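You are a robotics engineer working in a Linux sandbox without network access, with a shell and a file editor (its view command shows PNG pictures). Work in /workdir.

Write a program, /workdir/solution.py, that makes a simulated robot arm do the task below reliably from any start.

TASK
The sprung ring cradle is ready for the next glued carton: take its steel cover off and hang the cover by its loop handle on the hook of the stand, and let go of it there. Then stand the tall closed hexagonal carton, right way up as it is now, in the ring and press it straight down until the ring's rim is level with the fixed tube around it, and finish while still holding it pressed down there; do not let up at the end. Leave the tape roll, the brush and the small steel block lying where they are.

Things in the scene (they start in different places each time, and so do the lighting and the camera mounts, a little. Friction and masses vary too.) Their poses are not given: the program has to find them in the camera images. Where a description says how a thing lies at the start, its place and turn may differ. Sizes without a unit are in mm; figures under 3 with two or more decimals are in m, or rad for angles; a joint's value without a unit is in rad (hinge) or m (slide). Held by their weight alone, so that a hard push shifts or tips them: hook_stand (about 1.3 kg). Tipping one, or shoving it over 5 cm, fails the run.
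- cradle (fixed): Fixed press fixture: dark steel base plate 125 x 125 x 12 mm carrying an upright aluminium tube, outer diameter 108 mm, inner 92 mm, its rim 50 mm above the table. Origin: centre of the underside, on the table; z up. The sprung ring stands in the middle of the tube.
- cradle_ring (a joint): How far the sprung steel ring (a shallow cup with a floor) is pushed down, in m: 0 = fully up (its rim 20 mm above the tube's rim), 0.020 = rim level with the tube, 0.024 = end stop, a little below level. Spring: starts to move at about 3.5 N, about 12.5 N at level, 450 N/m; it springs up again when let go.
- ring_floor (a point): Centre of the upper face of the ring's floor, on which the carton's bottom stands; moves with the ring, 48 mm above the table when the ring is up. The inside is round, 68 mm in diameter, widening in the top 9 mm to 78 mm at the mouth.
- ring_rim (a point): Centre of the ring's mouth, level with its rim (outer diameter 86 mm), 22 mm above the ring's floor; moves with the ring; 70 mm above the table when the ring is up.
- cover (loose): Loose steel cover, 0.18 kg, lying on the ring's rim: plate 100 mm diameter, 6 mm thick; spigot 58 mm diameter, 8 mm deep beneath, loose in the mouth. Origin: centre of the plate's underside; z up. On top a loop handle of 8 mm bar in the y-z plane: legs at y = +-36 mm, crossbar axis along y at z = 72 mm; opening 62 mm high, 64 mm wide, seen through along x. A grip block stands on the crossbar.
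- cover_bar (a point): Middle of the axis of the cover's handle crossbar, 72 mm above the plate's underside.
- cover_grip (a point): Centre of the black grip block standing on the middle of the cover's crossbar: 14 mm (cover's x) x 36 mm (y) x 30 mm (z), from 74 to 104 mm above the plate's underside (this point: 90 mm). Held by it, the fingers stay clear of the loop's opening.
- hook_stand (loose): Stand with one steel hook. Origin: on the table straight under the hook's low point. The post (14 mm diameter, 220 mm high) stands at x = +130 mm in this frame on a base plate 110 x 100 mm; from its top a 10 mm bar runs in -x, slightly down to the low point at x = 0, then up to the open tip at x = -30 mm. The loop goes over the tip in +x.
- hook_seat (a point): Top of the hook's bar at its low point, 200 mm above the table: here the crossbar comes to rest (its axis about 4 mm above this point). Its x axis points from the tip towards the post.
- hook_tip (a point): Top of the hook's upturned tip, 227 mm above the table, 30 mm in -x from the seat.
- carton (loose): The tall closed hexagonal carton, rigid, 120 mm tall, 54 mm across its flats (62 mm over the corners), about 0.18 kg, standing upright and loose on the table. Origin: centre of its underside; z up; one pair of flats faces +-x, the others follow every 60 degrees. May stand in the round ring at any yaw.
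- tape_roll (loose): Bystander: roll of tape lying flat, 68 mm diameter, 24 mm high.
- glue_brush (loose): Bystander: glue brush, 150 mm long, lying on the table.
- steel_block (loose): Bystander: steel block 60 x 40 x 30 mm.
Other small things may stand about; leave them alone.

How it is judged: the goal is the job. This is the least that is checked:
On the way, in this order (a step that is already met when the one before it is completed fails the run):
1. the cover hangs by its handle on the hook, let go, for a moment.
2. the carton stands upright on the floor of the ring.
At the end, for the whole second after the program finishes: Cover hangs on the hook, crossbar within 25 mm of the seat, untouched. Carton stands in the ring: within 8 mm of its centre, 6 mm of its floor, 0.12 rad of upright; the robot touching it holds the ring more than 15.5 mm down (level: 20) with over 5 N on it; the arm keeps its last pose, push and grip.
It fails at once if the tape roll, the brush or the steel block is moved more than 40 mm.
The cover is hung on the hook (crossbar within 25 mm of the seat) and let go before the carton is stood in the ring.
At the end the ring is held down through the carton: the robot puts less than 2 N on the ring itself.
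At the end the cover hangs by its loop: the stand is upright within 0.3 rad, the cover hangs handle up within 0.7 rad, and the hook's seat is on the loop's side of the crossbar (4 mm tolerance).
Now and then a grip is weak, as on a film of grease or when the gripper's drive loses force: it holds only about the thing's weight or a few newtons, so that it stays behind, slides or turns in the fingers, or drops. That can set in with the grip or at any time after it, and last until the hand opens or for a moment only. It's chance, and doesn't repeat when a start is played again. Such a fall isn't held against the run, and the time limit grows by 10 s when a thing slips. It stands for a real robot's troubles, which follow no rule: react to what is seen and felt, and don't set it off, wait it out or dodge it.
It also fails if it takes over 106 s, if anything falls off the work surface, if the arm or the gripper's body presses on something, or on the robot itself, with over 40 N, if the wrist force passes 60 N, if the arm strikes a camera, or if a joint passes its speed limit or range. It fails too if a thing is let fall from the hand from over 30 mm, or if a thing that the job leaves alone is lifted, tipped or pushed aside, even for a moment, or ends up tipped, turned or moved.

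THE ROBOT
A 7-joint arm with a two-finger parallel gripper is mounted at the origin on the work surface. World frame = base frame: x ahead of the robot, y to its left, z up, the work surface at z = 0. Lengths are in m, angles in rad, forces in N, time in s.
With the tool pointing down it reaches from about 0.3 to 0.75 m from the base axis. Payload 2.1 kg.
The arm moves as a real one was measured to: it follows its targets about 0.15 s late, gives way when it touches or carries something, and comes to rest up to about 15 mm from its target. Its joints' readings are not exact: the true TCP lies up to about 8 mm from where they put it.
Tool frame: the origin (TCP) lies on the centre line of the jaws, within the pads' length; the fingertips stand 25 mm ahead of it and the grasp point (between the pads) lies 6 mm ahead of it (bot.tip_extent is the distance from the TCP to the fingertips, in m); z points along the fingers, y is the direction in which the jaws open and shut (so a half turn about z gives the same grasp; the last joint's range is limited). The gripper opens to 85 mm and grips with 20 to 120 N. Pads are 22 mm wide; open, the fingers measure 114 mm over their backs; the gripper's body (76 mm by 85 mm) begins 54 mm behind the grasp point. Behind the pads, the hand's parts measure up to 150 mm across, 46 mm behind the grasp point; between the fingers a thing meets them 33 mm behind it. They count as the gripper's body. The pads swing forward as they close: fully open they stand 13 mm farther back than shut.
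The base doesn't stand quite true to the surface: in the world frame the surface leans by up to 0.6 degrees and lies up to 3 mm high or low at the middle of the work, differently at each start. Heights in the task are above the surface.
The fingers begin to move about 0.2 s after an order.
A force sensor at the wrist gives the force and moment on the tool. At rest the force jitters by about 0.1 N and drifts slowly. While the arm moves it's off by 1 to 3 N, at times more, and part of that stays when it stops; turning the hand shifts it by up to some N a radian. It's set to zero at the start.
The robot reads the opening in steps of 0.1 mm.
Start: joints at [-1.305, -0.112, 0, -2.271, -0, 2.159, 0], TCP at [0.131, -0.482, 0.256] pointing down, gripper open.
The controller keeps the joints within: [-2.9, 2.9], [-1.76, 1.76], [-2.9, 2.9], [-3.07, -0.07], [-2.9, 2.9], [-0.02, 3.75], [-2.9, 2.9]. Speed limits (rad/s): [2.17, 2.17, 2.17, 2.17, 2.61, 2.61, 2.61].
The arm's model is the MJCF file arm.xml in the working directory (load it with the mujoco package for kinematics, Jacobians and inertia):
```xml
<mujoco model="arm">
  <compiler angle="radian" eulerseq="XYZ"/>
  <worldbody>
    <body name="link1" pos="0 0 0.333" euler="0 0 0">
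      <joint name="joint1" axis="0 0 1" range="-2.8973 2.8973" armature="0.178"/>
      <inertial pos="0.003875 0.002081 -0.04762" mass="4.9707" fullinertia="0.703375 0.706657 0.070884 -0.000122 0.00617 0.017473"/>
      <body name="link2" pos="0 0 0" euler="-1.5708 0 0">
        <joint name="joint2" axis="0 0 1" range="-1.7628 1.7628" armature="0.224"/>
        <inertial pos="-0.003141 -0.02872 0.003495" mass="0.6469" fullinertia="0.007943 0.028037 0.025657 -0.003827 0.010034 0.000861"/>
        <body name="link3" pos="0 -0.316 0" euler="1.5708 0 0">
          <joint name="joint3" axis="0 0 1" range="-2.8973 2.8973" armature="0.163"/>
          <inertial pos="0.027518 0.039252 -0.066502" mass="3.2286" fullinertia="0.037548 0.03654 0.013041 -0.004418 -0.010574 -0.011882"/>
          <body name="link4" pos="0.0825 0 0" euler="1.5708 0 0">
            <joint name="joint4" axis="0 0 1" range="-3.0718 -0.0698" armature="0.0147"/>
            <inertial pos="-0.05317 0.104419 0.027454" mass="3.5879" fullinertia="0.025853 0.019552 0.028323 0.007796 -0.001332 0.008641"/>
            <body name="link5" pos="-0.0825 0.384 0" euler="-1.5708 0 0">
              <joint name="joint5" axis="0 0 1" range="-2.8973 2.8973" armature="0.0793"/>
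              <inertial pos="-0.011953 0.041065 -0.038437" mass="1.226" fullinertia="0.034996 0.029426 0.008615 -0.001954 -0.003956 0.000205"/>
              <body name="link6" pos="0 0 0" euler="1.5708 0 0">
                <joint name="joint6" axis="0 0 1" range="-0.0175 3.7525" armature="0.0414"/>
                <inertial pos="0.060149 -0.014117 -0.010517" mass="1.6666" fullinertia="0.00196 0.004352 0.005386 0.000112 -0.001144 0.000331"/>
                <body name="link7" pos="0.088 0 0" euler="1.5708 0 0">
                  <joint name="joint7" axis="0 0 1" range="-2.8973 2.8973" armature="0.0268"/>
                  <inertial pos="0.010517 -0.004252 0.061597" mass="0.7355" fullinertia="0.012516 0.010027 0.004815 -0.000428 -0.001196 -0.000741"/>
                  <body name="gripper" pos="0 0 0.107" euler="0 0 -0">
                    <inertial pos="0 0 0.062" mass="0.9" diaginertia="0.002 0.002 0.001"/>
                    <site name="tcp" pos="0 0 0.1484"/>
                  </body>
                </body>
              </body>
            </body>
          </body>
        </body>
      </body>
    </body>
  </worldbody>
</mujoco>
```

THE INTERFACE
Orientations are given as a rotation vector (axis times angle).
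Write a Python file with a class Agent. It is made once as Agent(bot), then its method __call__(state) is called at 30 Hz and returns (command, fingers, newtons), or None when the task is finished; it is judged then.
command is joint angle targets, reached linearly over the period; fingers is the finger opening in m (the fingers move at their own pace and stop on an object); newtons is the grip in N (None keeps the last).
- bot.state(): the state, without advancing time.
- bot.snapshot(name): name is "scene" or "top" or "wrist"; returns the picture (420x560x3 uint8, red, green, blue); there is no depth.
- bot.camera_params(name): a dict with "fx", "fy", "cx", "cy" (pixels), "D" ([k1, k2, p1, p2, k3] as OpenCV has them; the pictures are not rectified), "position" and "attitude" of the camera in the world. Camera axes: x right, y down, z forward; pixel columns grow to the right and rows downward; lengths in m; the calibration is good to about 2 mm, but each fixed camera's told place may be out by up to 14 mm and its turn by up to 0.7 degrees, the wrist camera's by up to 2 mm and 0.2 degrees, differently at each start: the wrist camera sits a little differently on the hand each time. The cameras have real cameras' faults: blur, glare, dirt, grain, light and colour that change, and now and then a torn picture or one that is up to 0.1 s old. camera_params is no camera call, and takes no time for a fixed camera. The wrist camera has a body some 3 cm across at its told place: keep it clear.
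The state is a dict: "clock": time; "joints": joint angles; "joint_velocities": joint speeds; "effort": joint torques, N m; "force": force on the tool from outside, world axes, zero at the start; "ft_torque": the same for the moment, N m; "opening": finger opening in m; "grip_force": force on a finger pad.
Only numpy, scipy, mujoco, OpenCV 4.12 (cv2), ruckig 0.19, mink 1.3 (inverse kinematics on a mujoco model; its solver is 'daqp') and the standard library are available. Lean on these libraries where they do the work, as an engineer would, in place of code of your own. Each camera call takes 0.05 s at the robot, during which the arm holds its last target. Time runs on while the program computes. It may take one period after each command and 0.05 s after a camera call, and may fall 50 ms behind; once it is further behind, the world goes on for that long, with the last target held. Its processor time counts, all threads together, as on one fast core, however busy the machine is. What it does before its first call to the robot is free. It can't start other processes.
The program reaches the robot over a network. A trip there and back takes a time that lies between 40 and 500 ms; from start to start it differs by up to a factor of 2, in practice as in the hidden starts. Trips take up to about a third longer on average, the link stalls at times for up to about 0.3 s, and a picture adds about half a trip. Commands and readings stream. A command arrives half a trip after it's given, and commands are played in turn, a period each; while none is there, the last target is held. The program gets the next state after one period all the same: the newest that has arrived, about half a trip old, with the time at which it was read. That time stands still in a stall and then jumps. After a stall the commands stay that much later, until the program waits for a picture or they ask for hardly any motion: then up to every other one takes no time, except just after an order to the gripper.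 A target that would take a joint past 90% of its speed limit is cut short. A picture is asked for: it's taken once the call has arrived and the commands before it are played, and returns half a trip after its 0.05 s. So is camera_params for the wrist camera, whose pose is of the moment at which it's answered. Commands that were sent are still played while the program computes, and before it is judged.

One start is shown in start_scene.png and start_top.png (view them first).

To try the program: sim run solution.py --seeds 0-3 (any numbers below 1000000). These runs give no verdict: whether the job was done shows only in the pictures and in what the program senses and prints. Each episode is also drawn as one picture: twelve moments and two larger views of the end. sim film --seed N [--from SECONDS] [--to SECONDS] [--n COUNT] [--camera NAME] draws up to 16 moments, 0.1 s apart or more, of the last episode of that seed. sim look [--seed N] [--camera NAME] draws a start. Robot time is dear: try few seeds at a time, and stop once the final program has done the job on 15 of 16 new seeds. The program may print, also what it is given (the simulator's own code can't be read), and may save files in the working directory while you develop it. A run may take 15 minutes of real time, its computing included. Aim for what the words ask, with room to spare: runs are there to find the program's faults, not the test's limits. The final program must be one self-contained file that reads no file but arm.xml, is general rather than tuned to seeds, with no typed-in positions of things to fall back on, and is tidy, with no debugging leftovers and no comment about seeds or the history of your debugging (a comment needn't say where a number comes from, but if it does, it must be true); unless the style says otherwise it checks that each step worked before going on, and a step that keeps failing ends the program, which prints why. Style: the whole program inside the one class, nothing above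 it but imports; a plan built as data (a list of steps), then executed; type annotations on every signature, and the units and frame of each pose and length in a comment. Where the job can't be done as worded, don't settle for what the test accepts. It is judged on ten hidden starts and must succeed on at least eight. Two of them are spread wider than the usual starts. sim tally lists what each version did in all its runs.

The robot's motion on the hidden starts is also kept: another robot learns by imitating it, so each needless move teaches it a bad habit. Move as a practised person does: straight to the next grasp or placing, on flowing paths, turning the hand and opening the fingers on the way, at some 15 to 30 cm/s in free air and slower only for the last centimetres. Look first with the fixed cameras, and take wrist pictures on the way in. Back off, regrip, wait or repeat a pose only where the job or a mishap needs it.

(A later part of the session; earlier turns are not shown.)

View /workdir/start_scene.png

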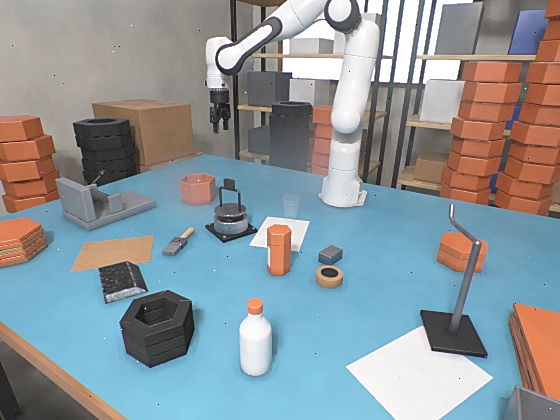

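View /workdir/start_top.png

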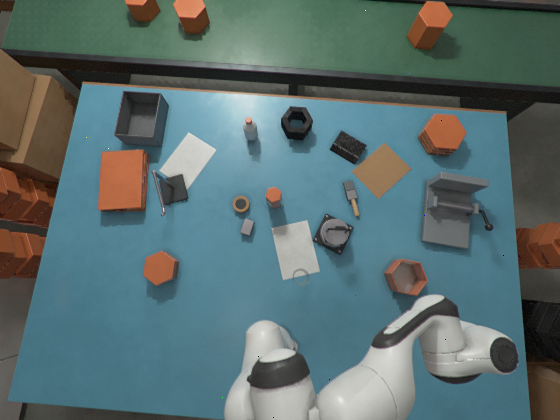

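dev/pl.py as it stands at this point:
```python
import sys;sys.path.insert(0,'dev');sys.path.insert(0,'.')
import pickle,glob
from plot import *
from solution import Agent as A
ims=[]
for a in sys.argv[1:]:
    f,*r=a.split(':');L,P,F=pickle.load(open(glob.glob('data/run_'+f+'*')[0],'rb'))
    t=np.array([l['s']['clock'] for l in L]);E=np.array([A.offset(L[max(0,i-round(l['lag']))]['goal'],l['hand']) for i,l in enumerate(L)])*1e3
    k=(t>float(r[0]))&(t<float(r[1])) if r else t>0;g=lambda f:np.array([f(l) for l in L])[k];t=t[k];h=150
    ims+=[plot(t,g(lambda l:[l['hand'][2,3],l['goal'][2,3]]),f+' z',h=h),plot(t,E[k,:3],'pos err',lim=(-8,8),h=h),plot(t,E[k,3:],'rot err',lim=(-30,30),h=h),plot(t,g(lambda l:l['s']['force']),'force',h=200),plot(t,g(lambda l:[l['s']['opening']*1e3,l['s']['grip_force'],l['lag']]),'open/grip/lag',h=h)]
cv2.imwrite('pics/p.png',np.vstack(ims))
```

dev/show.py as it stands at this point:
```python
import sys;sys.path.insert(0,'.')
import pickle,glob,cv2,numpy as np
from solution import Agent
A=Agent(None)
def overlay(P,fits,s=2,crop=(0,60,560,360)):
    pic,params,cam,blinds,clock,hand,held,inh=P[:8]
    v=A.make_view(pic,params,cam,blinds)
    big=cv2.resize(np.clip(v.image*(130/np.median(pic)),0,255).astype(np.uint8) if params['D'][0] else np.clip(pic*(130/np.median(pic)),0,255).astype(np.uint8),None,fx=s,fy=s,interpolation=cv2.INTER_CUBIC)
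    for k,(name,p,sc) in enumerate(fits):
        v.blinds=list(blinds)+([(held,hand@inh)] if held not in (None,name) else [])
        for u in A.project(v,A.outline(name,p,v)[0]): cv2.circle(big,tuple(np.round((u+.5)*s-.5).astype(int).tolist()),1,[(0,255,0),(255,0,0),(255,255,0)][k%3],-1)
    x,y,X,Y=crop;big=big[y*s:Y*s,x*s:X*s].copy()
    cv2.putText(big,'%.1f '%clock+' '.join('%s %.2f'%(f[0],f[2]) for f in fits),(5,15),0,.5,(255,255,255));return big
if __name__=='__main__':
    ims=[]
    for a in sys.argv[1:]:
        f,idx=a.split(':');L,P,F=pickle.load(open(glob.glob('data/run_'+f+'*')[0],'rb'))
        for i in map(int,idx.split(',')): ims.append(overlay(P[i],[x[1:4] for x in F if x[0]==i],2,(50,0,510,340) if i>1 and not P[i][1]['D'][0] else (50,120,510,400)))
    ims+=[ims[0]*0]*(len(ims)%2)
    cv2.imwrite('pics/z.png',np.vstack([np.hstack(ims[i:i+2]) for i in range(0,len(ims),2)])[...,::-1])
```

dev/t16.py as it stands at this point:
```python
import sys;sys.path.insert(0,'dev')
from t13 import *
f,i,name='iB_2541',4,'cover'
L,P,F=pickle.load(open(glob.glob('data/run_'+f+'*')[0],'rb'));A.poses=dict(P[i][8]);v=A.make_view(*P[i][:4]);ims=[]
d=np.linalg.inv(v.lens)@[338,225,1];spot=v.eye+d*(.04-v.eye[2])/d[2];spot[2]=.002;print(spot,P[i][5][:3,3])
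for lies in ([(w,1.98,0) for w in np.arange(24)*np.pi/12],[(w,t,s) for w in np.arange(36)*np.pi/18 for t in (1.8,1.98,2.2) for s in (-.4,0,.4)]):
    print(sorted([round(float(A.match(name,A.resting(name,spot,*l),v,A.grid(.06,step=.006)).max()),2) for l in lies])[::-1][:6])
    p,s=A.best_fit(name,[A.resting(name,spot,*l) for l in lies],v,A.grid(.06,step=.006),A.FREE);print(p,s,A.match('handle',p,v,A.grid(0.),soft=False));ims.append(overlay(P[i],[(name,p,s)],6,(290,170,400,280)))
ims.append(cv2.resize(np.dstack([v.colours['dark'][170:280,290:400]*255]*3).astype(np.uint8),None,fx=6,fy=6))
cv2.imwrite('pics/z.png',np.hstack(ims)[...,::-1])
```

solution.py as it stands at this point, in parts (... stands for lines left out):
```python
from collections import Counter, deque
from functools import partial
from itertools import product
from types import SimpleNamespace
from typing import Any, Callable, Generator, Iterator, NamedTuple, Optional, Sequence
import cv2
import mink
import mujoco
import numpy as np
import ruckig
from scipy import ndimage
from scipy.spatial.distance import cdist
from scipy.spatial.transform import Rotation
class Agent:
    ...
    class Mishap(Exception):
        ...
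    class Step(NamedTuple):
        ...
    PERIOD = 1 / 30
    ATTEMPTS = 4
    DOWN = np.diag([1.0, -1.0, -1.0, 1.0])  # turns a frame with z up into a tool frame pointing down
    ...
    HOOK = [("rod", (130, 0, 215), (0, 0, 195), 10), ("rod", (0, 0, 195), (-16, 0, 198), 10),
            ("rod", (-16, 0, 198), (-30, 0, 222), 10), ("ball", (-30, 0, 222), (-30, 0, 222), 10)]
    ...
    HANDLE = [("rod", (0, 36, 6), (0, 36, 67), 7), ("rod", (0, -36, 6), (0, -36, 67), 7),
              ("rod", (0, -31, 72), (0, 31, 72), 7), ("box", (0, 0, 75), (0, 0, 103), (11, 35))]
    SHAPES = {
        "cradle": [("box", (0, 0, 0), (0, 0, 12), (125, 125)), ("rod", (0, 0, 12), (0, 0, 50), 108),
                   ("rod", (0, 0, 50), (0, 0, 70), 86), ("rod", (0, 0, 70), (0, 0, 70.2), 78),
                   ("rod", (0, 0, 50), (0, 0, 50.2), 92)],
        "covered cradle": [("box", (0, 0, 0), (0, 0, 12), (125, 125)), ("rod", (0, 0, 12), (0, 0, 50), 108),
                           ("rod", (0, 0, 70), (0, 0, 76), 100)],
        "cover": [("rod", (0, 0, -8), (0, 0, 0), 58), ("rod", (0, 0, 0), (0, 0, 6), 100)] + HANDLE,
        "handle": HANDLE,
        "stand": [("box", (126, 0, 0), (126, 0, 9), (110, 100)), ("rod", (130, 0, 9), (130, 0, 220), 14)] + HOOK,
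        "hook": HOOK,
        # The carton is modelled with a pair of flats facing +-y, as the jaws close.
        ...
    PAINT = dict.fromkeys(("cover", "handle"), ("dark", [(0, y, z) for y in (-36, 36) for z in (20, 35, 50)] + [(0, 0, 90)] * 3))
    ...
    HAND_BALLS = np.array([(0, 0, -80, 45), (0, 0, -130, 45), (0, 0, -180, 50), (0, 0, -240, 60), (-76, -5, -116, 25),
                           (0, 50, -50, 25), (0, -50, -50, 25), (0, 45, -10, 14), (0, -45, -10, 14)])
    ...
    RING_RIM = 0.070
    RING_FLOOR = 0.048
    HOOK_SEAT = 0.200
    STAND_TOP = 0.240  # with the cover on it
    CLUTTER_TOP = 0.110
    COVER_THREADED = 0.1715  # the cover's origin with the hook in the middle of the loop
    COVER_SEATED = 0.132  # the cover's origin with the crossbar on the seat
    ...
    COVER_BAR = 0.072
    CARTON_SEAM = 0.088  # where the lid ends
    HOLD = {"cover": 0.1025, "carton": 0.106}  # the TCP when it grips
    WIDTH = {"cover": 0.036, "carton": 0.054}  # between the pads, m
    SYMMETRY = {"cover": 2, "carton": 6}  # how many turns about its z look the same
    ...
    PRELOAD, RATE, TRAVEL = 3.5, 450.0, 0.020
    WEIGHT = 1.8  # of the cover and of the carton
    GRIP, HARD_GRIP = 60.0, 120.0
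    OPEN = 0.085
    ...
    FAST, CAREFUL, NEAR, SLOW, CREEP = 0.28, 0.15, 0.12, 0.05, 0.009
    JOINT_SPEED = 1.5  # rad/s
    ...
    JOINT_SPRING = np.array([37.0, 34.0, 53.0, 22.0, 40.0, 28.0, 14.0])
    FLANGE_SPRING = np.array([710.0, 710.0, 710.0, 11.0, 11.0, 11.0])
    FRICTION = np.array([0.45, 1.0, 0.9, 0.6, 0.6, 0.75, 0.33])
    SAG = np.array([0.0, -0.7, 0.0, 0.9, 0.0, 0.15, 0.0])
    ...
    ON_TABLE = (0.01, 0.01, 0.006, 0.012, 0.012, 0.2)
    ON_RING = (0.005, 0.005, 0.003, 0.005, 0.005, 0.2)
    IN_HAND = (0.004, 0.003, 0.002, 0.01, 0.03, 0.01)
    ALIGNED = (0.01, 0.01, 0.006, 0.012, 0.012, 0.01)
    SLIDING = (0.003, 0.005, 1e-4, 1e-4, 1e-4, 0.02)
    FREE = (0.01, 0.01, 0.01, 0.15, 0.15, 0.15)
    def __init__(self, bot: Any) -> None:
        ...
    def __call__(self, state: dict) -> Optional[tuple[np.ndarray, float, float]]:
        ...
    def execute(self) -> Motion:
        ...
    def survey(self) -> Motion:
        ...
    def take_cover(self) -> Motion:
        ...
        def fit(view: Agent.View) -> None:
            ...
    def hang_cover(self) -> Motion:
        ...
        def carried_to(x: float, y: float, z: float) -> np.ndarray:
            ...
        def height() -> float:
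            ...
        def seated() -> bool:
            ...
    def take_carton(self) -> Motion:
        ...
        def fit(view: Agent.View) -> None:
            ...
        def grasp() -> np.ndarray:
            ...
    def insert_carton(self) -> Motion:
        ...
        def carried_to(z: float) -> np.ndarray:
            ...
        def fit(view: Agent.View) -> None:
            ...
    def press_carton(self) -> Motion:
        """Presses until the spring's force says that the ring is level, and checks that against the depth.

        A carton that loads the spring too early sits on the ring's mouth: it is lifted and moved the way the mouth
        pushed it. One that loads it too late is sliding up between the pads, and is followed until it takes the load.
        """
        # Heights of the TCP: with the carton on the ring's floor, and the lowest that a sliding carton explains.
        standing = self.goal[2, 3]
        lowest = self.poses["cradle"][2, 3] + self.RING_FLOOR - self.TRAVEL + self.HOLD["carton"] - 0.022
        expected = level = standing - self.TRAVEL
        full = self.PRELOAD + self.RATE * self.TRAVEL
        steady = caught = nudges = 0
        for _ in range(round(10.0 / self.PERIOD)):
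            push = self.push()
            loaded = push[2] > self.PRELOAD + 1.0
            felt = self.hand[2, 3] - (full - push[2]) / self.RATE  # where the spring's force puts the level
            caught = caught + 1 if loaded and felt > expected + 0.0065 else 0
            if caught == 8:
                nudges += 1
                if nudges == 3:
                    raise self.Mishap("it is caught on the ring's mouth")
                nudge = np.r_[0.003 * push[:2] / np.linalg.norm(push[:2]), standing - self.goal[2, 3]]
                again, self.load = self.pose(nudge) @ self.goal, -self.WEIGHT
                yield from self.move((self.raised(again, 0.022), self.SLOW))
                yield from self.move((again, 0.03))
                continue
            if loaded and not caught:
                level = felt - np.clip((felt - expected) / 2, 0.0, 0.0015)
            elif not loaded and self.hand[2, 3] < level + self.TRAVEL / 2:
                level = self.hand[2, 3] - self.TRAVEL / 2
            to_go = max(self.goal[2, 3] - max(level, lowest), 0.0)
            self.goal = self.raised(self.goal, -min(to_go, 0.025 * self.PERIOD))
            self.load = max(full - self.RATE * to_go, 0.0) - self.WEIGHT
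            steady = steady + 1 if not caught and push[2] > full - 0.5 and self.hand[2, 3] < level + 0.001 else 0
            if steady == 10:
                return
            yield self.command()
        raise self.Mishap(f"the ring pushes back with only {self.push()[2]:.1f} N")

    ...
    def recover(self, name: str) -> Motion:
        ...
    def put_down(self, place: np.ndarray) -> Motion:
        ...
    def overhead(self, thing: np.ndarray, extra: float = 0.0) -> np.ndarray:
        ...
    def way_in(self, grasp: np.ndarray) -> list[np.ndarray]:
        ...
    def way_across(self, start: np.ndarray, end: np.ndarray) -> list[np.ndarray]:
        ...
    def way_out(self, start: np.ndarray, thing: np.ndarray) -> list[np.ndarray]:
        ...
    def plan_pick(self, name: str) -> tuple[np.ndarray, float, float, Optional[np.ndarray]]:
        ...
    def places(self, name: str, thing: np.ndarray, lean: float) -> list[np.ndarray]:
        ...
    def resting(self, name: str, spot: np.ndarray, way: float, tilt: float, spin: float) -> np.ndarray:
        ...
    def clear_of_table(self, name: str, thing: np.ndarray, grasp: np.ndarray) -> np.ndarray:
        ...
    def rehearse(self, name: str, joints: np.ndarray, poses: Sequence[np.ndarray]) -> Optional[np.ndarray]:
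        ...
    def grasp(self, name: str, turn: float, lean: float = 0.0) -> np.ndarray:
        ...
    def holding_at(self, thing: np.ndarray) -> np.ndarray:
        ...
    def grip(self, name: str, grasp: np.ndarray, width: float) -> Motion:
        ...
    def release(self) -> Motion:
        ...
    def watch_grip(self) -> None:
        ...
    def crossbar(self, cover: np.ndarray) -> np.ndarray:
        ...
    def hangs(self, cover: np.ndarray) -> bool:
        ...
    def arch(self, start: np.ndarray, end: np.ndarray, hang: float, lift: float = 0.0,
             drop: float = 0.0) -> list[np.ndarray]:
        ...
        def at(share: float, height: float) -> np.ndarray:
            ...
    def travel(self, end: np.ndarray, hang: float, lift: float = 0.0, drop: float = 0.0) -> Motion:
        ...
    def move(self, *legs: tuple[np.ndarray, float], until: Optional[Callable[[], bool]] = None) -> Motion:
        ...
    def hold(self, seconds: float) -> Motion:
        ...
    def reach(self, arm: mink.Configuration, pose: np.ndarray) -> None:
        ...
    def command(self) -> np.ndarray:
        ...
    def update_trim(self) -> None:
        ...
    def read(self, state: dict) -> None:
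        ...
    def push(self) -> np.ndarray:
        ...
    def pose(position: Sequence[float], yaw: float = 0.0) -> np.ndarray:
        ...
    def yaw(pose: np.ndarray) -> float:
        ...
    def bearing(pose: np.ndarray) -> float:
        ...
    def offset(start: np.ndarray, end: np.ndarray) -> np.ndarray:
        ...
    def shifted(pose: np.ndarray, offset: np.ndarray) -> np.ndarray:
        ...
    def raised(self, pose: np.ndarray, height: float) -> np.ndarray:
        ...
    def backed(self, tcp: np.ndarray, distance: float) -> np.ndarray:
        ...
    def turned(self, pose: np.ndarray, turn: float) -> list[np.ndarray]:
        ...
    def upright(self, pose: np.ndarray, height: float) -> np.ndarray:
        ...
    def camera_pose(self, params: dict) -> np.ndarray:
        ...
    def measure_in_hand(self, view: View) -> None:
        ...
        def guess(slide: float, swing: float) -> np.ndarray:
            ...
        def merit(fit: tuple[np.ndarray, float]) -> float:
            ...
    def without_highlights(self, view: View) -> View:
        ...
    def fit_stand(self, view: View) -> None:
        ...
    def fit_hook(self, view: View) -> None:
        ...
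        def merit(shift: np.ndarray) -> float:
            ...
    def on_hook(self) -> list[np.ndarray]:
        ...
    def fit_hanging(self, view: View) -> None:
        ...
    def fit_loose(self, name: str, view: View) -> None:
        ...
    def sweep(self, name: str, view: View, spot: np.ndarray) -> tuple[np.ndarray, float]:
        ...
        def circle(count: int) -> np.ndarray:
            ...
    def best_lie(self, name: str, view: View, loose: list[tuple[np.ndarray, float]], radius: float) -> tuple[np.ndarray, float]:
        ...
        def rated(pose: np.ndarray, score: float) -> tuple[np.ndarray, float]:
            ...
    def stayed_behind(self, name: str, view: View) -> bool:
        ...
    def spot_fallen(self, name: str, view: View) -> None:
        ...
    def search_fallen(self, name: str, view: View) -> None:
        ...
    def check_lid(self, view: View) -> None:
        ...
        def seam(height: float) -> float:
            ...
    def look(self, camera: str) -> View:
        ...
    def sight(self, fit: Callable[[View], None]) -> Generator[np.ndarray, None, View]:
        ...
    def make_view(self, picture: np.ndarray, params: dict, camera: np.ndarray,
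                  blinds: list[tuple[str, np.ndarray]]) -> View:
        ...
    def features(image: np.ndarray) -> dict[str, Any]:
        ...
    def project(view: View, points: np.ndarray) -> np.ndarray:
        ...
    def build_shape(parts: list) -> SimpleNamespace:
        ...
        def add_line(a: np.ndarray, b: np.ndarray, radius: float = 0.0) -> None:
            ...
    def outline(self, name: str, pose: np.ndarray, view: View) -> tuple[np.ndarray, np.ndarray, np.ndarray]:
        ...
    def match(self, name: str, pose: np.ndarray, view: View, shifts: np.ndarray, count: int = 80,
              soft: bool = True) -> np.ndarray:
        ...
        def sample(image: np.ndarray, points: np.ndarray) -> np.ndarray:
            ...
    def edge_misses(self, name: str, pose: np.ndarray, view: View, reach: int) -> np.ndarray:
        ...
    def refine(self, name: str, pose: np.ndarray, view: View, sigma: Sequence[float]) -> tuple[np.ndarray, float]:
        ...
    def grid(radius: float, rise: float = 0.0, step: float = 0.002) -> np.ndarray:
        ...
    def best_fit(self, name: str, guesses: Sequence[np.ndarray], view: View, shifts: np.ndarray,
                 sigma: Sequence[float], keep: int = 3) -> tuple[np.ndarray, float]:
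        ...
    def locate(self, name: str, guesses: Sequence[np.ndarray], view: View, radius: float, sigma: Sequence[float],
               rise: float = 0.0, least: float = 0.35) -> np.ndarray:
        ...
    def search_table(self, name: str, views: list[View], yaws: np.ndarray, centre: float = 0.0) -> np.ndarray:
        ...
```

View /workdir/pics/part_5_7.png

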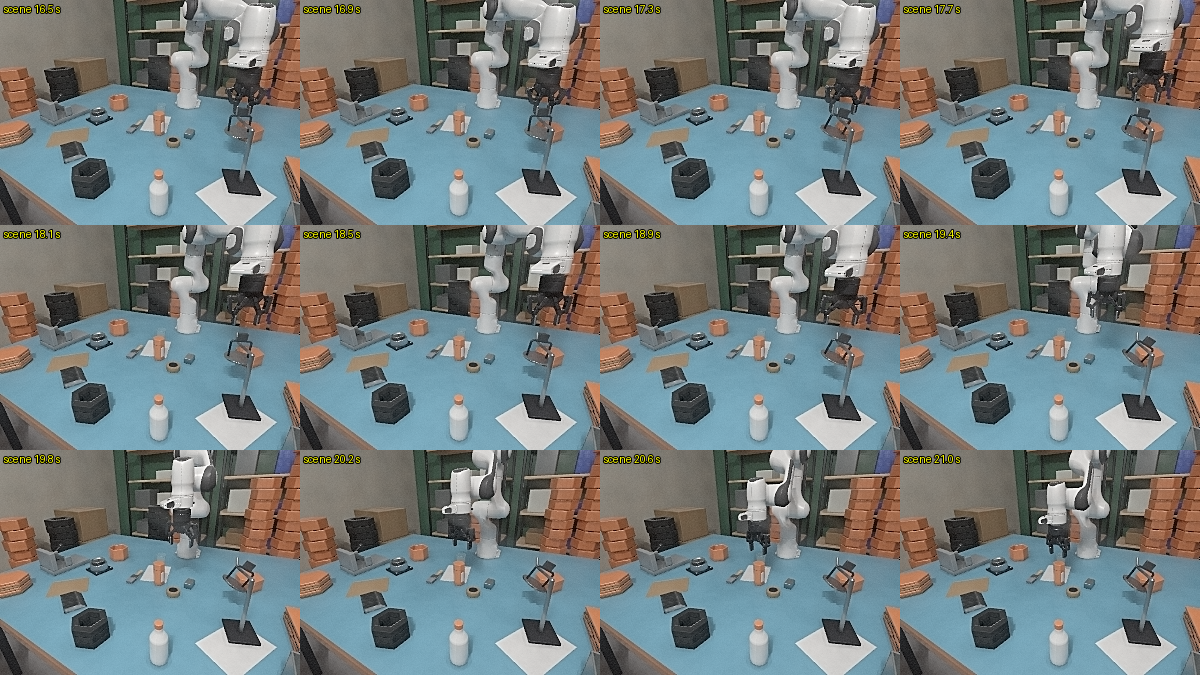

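```bash
cd /workdir && python dev/pl.py iE_2267:32:47
```

View /workdir/pics/p.png

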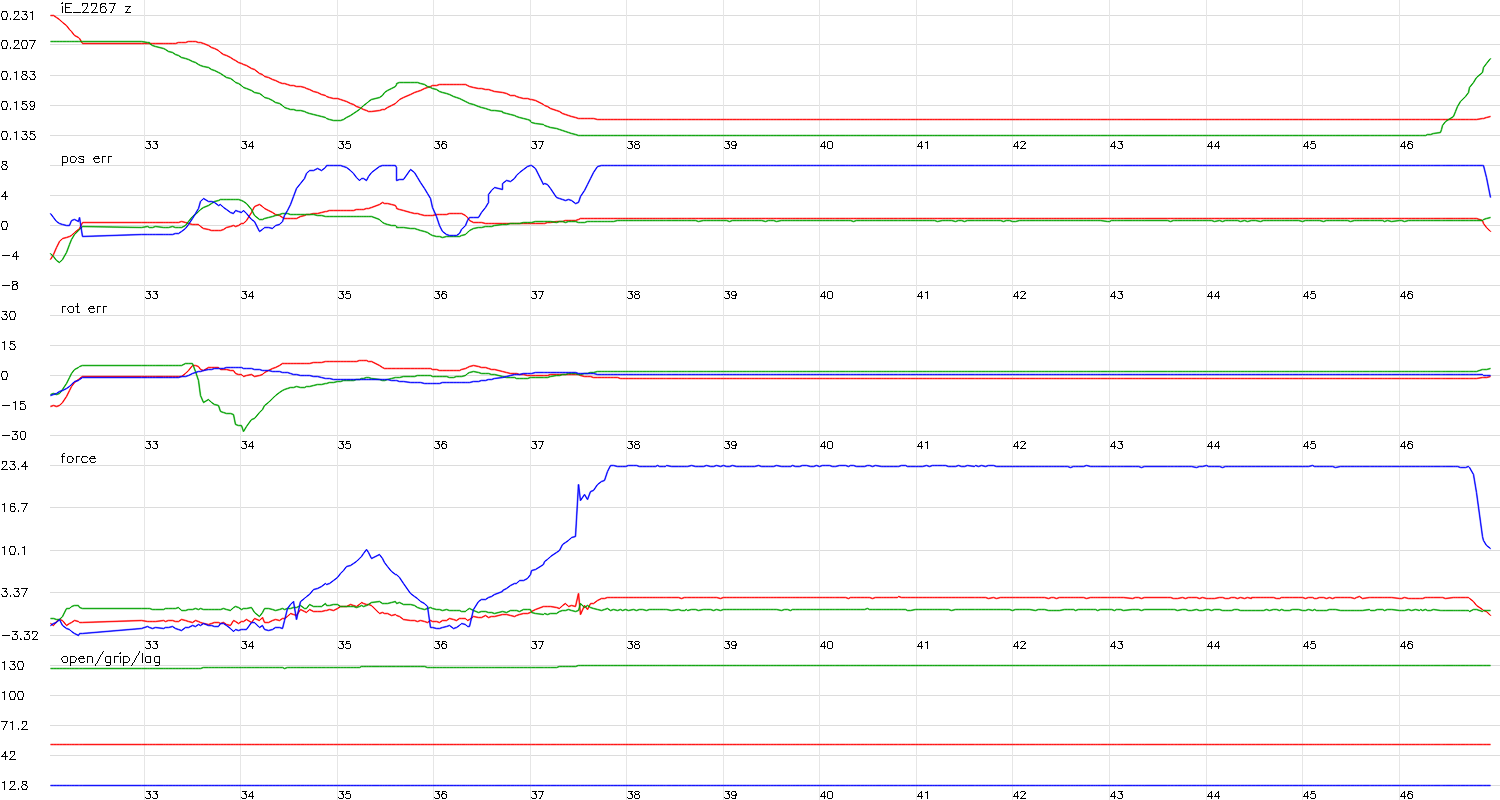

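```bash
cd /workdir && python - <<'E'
exec(open('dev/ed.py').read())
rep('''                nudges += 1
                if nudges == 3:''','''                caught, nudges = 0, nudges + 1
                if nudges == 3:''')
save()
E
cat > dev/t23.py <<'E'
import sys,time;sys.path.insert(0,'dev');sys.path.insert(0,'.')
from show import *
np.set_printoptions(precision=0,suppress=True,linewidth=200,sign='+')
A.shapes['seamed']=A.build_shape([("hex",(0,0,0),(0,0,88),54),("hex",(0,0,88),(0,0,120),54)])
A.PAINT['seamed']=A.PAINT['carton']
ims=[]
for f in sorted(glob.glob('data/run_[b-z]*')):
    L,P,F=pickle.load(open(f,'rb'))
    for i,p in enumerate(P):
        if len(p)<8 or p[6]!='carton' or p[5][2,2]>-.97 or ('iE' in f and i>9): continue
        hand,_,inh=p[5:8];v=A.make_view(*p[:4]);out=f[9:16]+' #%2d'%i
        for sh in ('carton','seamed'):
            r=[]
            for swing in np.arange(-.18,.19,.06):
                g=[hand@A.shifted(np.eye(4),np.array([0,0,sl,0,swing,0]))@inh for sl in np.arange(-.020,.033,.004)]
                q,s=A.best_fit(sh,g,v,A.grid(.004),A.IN_HAND,2);o=A.offset(np.eye(4),np.linalg.inv(hand)@q@np.linalg.inv(inh))
                r.append((s,o,q,A.outline(sh,q,v)[2].sum()))
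            out+='\n   '+' '.join('%.2f/%3d(%+3.0f,%+4.0f)'%(s,n,o[2]*1e3,o[4]*1e3) for s,o,q,n in r)
        print(out);b=max(r,key=lambda x:x[0]);ims.append(overlay(p,[('seamed',b[2],b[0])],2,(210,160,350,330)))
ims+=[ims[0]*0]*(-len(ims)%7)
cv2.imwrite('pics/z.png',np.vstack([np.hstack(ims[i:i+7]) for i in range(0,len(ims),7)])[...,::-1])
E
python dev/t23.py
```

View /workdir/pics/z.png

```text
b_2541_ # 7
   0.47/415( +9,-171) 0.55/372( +7,-106) 0.56/341( +5, -59) 0.75/301( +0,  +2) 0.64/286( -0, +55) 0.62/281( -8,+106) 0.64/252( -8,+167)
   0.38/599(+15,-187) 0.47/529(+11,-112) 0.53/502( +5, -42) 0.61/481( +3,  -3) 0.60/471( +0,  +5) 0.50/464( -4, +73) 0.52/417(-16,+187)
b_2541_ # 8
   0.50/390( -1,-162) 0.60/367( +4,-100) 0.69/324( +1, -47) 0.82/304( -4,  +6) 0.81/308( -7, +13) 0.58/291(-12,+109) 0.60/243( -9,+165)
   0.38/603(+11,-188) 0.48/507( +1,-117) 0.59/481( +1, -43) 0.66/476( -4,  +6) 0.63/484( -7, +14) 0.49/442(-20,+103) 0.50/411(-16,+188)
b_2556_ # 8
   0.51/429(+19,-189) 0.52/386(+21,-125) 0.43/376( +9, -72) 0.63/320( +3, +12) 0.63/318( +3, +17) 0.51/271( +5,+116) 0.62/234( -4,+206)
   0.44/545(+23,-161) 0.50/556(+24,-125) 0.54/538(-16, -75) 0.67/496( +3, +13) 0.67/493( +3, +21) 0.54/472( -4, +80) 0.42/433(-16,+174)
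b_2556_ # 9
   0.51/436( +9,-183) 0.53/382(+20,-142) 0.56/363( -8, -61) 0.64/298( -1,  +2) 0.52/332(-12, +47) 0.47/265( +0,+108) 0.64/231( +0,+186)
   0.44/573( +8,-193) 0.51/555(+17,-125) 0.61/480( -0, -27) 0.64/466( -1,  +4) 0.61/497( -7, +17) 0.43/429(-20,+133) 0.44/410(-12,+187)
b_2655_ # 7
   0.52/405( +5,-182) 0.56/392( +8,-103) 0.57/346( +8, -64) 0.72/305( +4,  +0) 0.65/305( -7, +24) 0.53/283( -8,+106) 0.58/216( -4,+201)
   0.47/529( +3,-190) 0.53/512( +0,-128) 0.61/506( +8, -53) 0.72/471( +3,  +5) 0.67/491( -7, +23) 0.57/467( -8, +82) 0.44/435( +0,+169)
b_2655_ # 8
   0.50/411( +8,-168) 0.55/358( -0,-111) 0.64/332( +1, -70) 0.75/310( -1,  -4) 0.64/292( -8, +48) 0.49/256( -4,+103) 0.58/215( -4,+197)
   0.59/520( +7,-156) 0.66/513( +4, -94) 0.69/491( +0, -41) 0.76/466( -2,  +0) 0.64/464( -1, +36) 0.64/460( -5, +61) 0.45/414(-16,+168)
c_2481_ # 7
   0.45/430(+12,-169) 0.48/357( +8,-117) 0.66/311( +3, -19) 0.67/310( +3, -17) 0.55/291( -4, +52) 0.55/282(-12,+125) 0.56/221( -8,+195)
   0.50/533( +8,-185) 0.53/491( +9,-131) 0.70/475( +4, -20) 0.70/474( +1,  -8) 0.53/504(-11, +56) 0.50/549(-16,+102) 0.47/447( -4,+178)
c_2485_ # 8
   0.57/390( -4,-165) 0.63/405( -1,-134) 0.70/328( -1, -47) 0.80/315( -0,  -7) 0.72/308( -4, +33) 0.58/286( -5, +98) 0.60/241( -4,+191)
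   0.47/607( +7,-171) 0.55/558( +7,-116) 0.65/490( +3, -33) 0.64/486( +0, -10) 0.57/486( -3, +14) 0.46/477( -8, +81) 0.37/482(-20,+159)
c_2541_ # 7
   0.51/416( +9,-174) 0.55/355( +1,-105) 0.57/324( +0, -55) 0.74/297( +3,  -3) 0.65/285( -1, +60) 0.62/279( -8,+114) 0.62/247( -8,+173)
   0.40/572(+19,-196) 0.47/559(+11,-105) 0.51/508( +5, -49) 0.62/472( +0,  -0) 0.54/459( -1, +52) 0.48/447(-20,+110) 0.50/428(-20,+180)
c_2556_ # 7
   0.35/362( -1,-172) 0.38/342( +5,-106) 0.46/320( -5, -42) 0.60/297( +3,  +5) 0.59/296( -0, +19) 0.48/273( -8,+130) 0.48/245( -8,+180)
   0.47/543( +9,-161) 0.47/510( +1,-110) 0.49/478( +1, -28) 0.60/475( +0, +10) 0.60/474( +4, +16) 0.46/472( -5, +87) 0.49/431(-20,+171)
d_2485_ # 7
   0.56/407( -3,-168) 0.65/398( +4,-133) 0.73/323( -1, -37) 0.81/317( -0,  -9) 0.68/314( -7, +37) 0.56/290( -8,+101) 0.59/243( -4,+191)
   0.46/609( +7,-172) 0.53/552( +5,-132) 0.63/544( +6, -41) 0.65/488( -0, -11) 0.60/488( -3,  +6) 0.49/477( -8, +73) 0.38/484(-20,+159)
d_2522_ # 7
   0.50/398(+23,-183) 0.45/376(+24,-124) 0.47/353( +4, -61) 0.65/303( +3,  +9) 0.65/300( +0, +21) 0.57/274( -4,+113) 0.56/287(-12,+177)
   0.46/552( +7,-198) 0.49/509(+20,-116) 0.53/522(+15, -58) 0.69/481( +4, +12) 0.69/467( +1, +20) 0.53/464( -4, +82) 0.55/443( -4,+223)
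d_2556_ # 7
   0.35/354( +4,-178) 0.40/343( +5,-109) 0.49/320( -5, -43) 0.61/297( +3,  +4) 0.61/296( -0, +17) 0.49/274( -8,+126) 0.46/342(-20,+174)
   0.50/548( +9,-153) 0.49/506( +1,-107) 0.50/503( +5, -34) 0.61/475( +0, +10) 0.61/474( +4, +15) 0.47/468( -3,+112) 0.49/431(-20,+170)
d_2847_ # 7
   0.33/414( +8,-186) 0.32/396(+12,-120) 0.39/356( +8, -66) 0.55/312( +3,  +8) 0.54/303( -0, +17) 0.39/278( -4,+102) 0.35/257( -8,+171)
   0.35/536( +3,-188) 0.38/531( +8,-119) 0.42/486( +4, -61) 0.52/468( +3, +13) 0.52/467( +1, +21) 0.35/458( +0,+103) 0.31/455( -4,+190)
e_2396_ # 7
   0.39/444( +8,-181) 0.44/407(+12,-120) 0.48/369( +9, -52) 0.59/308( +3,  +9) 0.48/332(+32, +59) 0.42/371(+12, +82) 0.38/252( -4,+173)
   0.44/532( +3,-162) 0.48/514( +0,-118) 0.48/489( +3, -74) 0.63/494( +4,  +8) 0.63/491( -2, +24) 0.57/463( -4, +81) 0.45/447( +4,+198)
e_2490_ # 7
   0.49/437(+12,-172) 0.53/379( +7,-113) 0.54/344( +4, -59) 0.71/309( +4,  -1) 0.66/293( -4, +58) 0.60/281( -8,+108) 0.58/278(-16,+198)
   0.36/619(+16,-182) 0.48/557(+12, -85) 0.55/490( +5, -39) 0.59/480( +4,  -2) 0.55/468( -4, +55) 0.46/449(-20,+124) 0.46/449(-20,+165)
e_2837_ #10
   0.50/426( +9,-178) 0.57/387( +4,-128) 0.59/341( +4, -57) 0.78/311( +3,  +3) 0.66/291( -1, +57) 0.62/277( -5,+111) 0.54/293(-12,+171)
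   0.55/585(-21,-175) 0.53/552(-20, -95) 0.55/543(-20, -66) 0.65/479( +3,  +3) 0.61/494( -4, +33) 0.43/478( -8,+106) 0.49/415(-16,+189)
e_2882_ # 7
   0.51/414( +3,-173) 0.52/412( +1,-124) 0.58/376(+11, -39) 0.76/312( -1,  -7) 0.61/300( -2, +57) 0.54/321(-12,+116) 0.53/288(-12,+177)
   0.43/601(+20,-178) 0.55/581(+11,-121) 0.57/559( +4, -70) 0.69/483( +2,  -1) 0.59/512( -7, +45) 0.49/469( -4,+100) 0.42/423(-12,+168)
iA_2655 #17
   0.55/392( +0,-174) 0.60/338( +0,-108) 0.73/304( +3, -24) 0.75/310( +3,  -4) 0.74/307( -0,  +5) 0.54/296( -8,+118) 0.62/240(-12,+218)
   0.52/544(+17,-185) 0.61/534( +8,-118) 0.73/471( +3, -24) 0.72/469( +3, -17) 0.63/464( -1, +43) 0.62/466( -4, +60) 0.47/420(-16,+171)
iA_2783 #22
   0.43/447(+16,-187) 0.51/375( +4,-124) 0.51/350( +4, -87) 0.63/316( +3,  -6) 0.53/352(-12, +39) 0.49/341(-16,+105) 0.38/268(-12,+182)
   0.53/550( +8,-150) 0.54/522( +5,-106) 0.57/531( +9, -33) 0.64/483( +3,  -7) 0.60/485( -4,  -3) 0.53/462( -4, +74) 0.40/460( +0,+189)
iB_2541 #28
   0.50/394( +1,-170) 0.56/393(+10,-112) 0.62/325( +1, -54) 0.78/302( -0,  +1) 0.64/292( -4, +60) 0.62/278( -8,+114) 0.61/251( -8,+172)
   0.40/553(+23,-201) 0.48/533( -0,-125) 0.54/513( +7, -53) 0.64/477( +3,  -3) 0.54/460( -1, +50) 0.49/444(-20,+114) 0.51/417(-16,+185)
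iB_2541 #29
   0.47/416( +9,-174) 0.54/375( +7,-109) 0.51/341( +7, -55) 0.74/304( +3,  -3) 0.61/292( -4, +62) 0.60/284( -8,+116) 0.61/249( -8,+173)
   0.35/597(+11,-182) 0.41/573(+11,-109) 0.53/550(-22, -73) 0.63/477( +3,  -4) 0.50/544(-13, +44) 0.48/445(-20,+112) 0.51/420(-16,+176)
iC_2485 #15
   0.61/419( +0,-178) 0.63/395( +5,-129) 0.76/330( +0, -26) 0.78/323( -0, -21) 0.71/311( -4, +20) 0.58/286( -5,+106) 0.58/243( -0,+179)
   0.45/605( +7,-175) 0.59/549( +5,-122) 0.66/497( +2, -37) 0.66/495( +2, -27) 0.53/487( -4, +20) 0.38/485(-20,+113) 0.38/475(-20,+179)
iE_2267 # 9
   0.37/401( +6,-193) 0.35/461(+12,-133) 0.48/365( +1, -46) 0.59/355( +6, +19) 0.59/352( +4, +37) 0.55/316( +8,+132) 0.58/308( +7,+186)
   0.48/569( +4,-177) 0.44/522(+33,-102) 0.48/567(+20, -52) 0.62/526( +5,  +8) 0.66/514( +4, +41) 0.58/492( +6, +96) 0.50/494(-19,+189)
```

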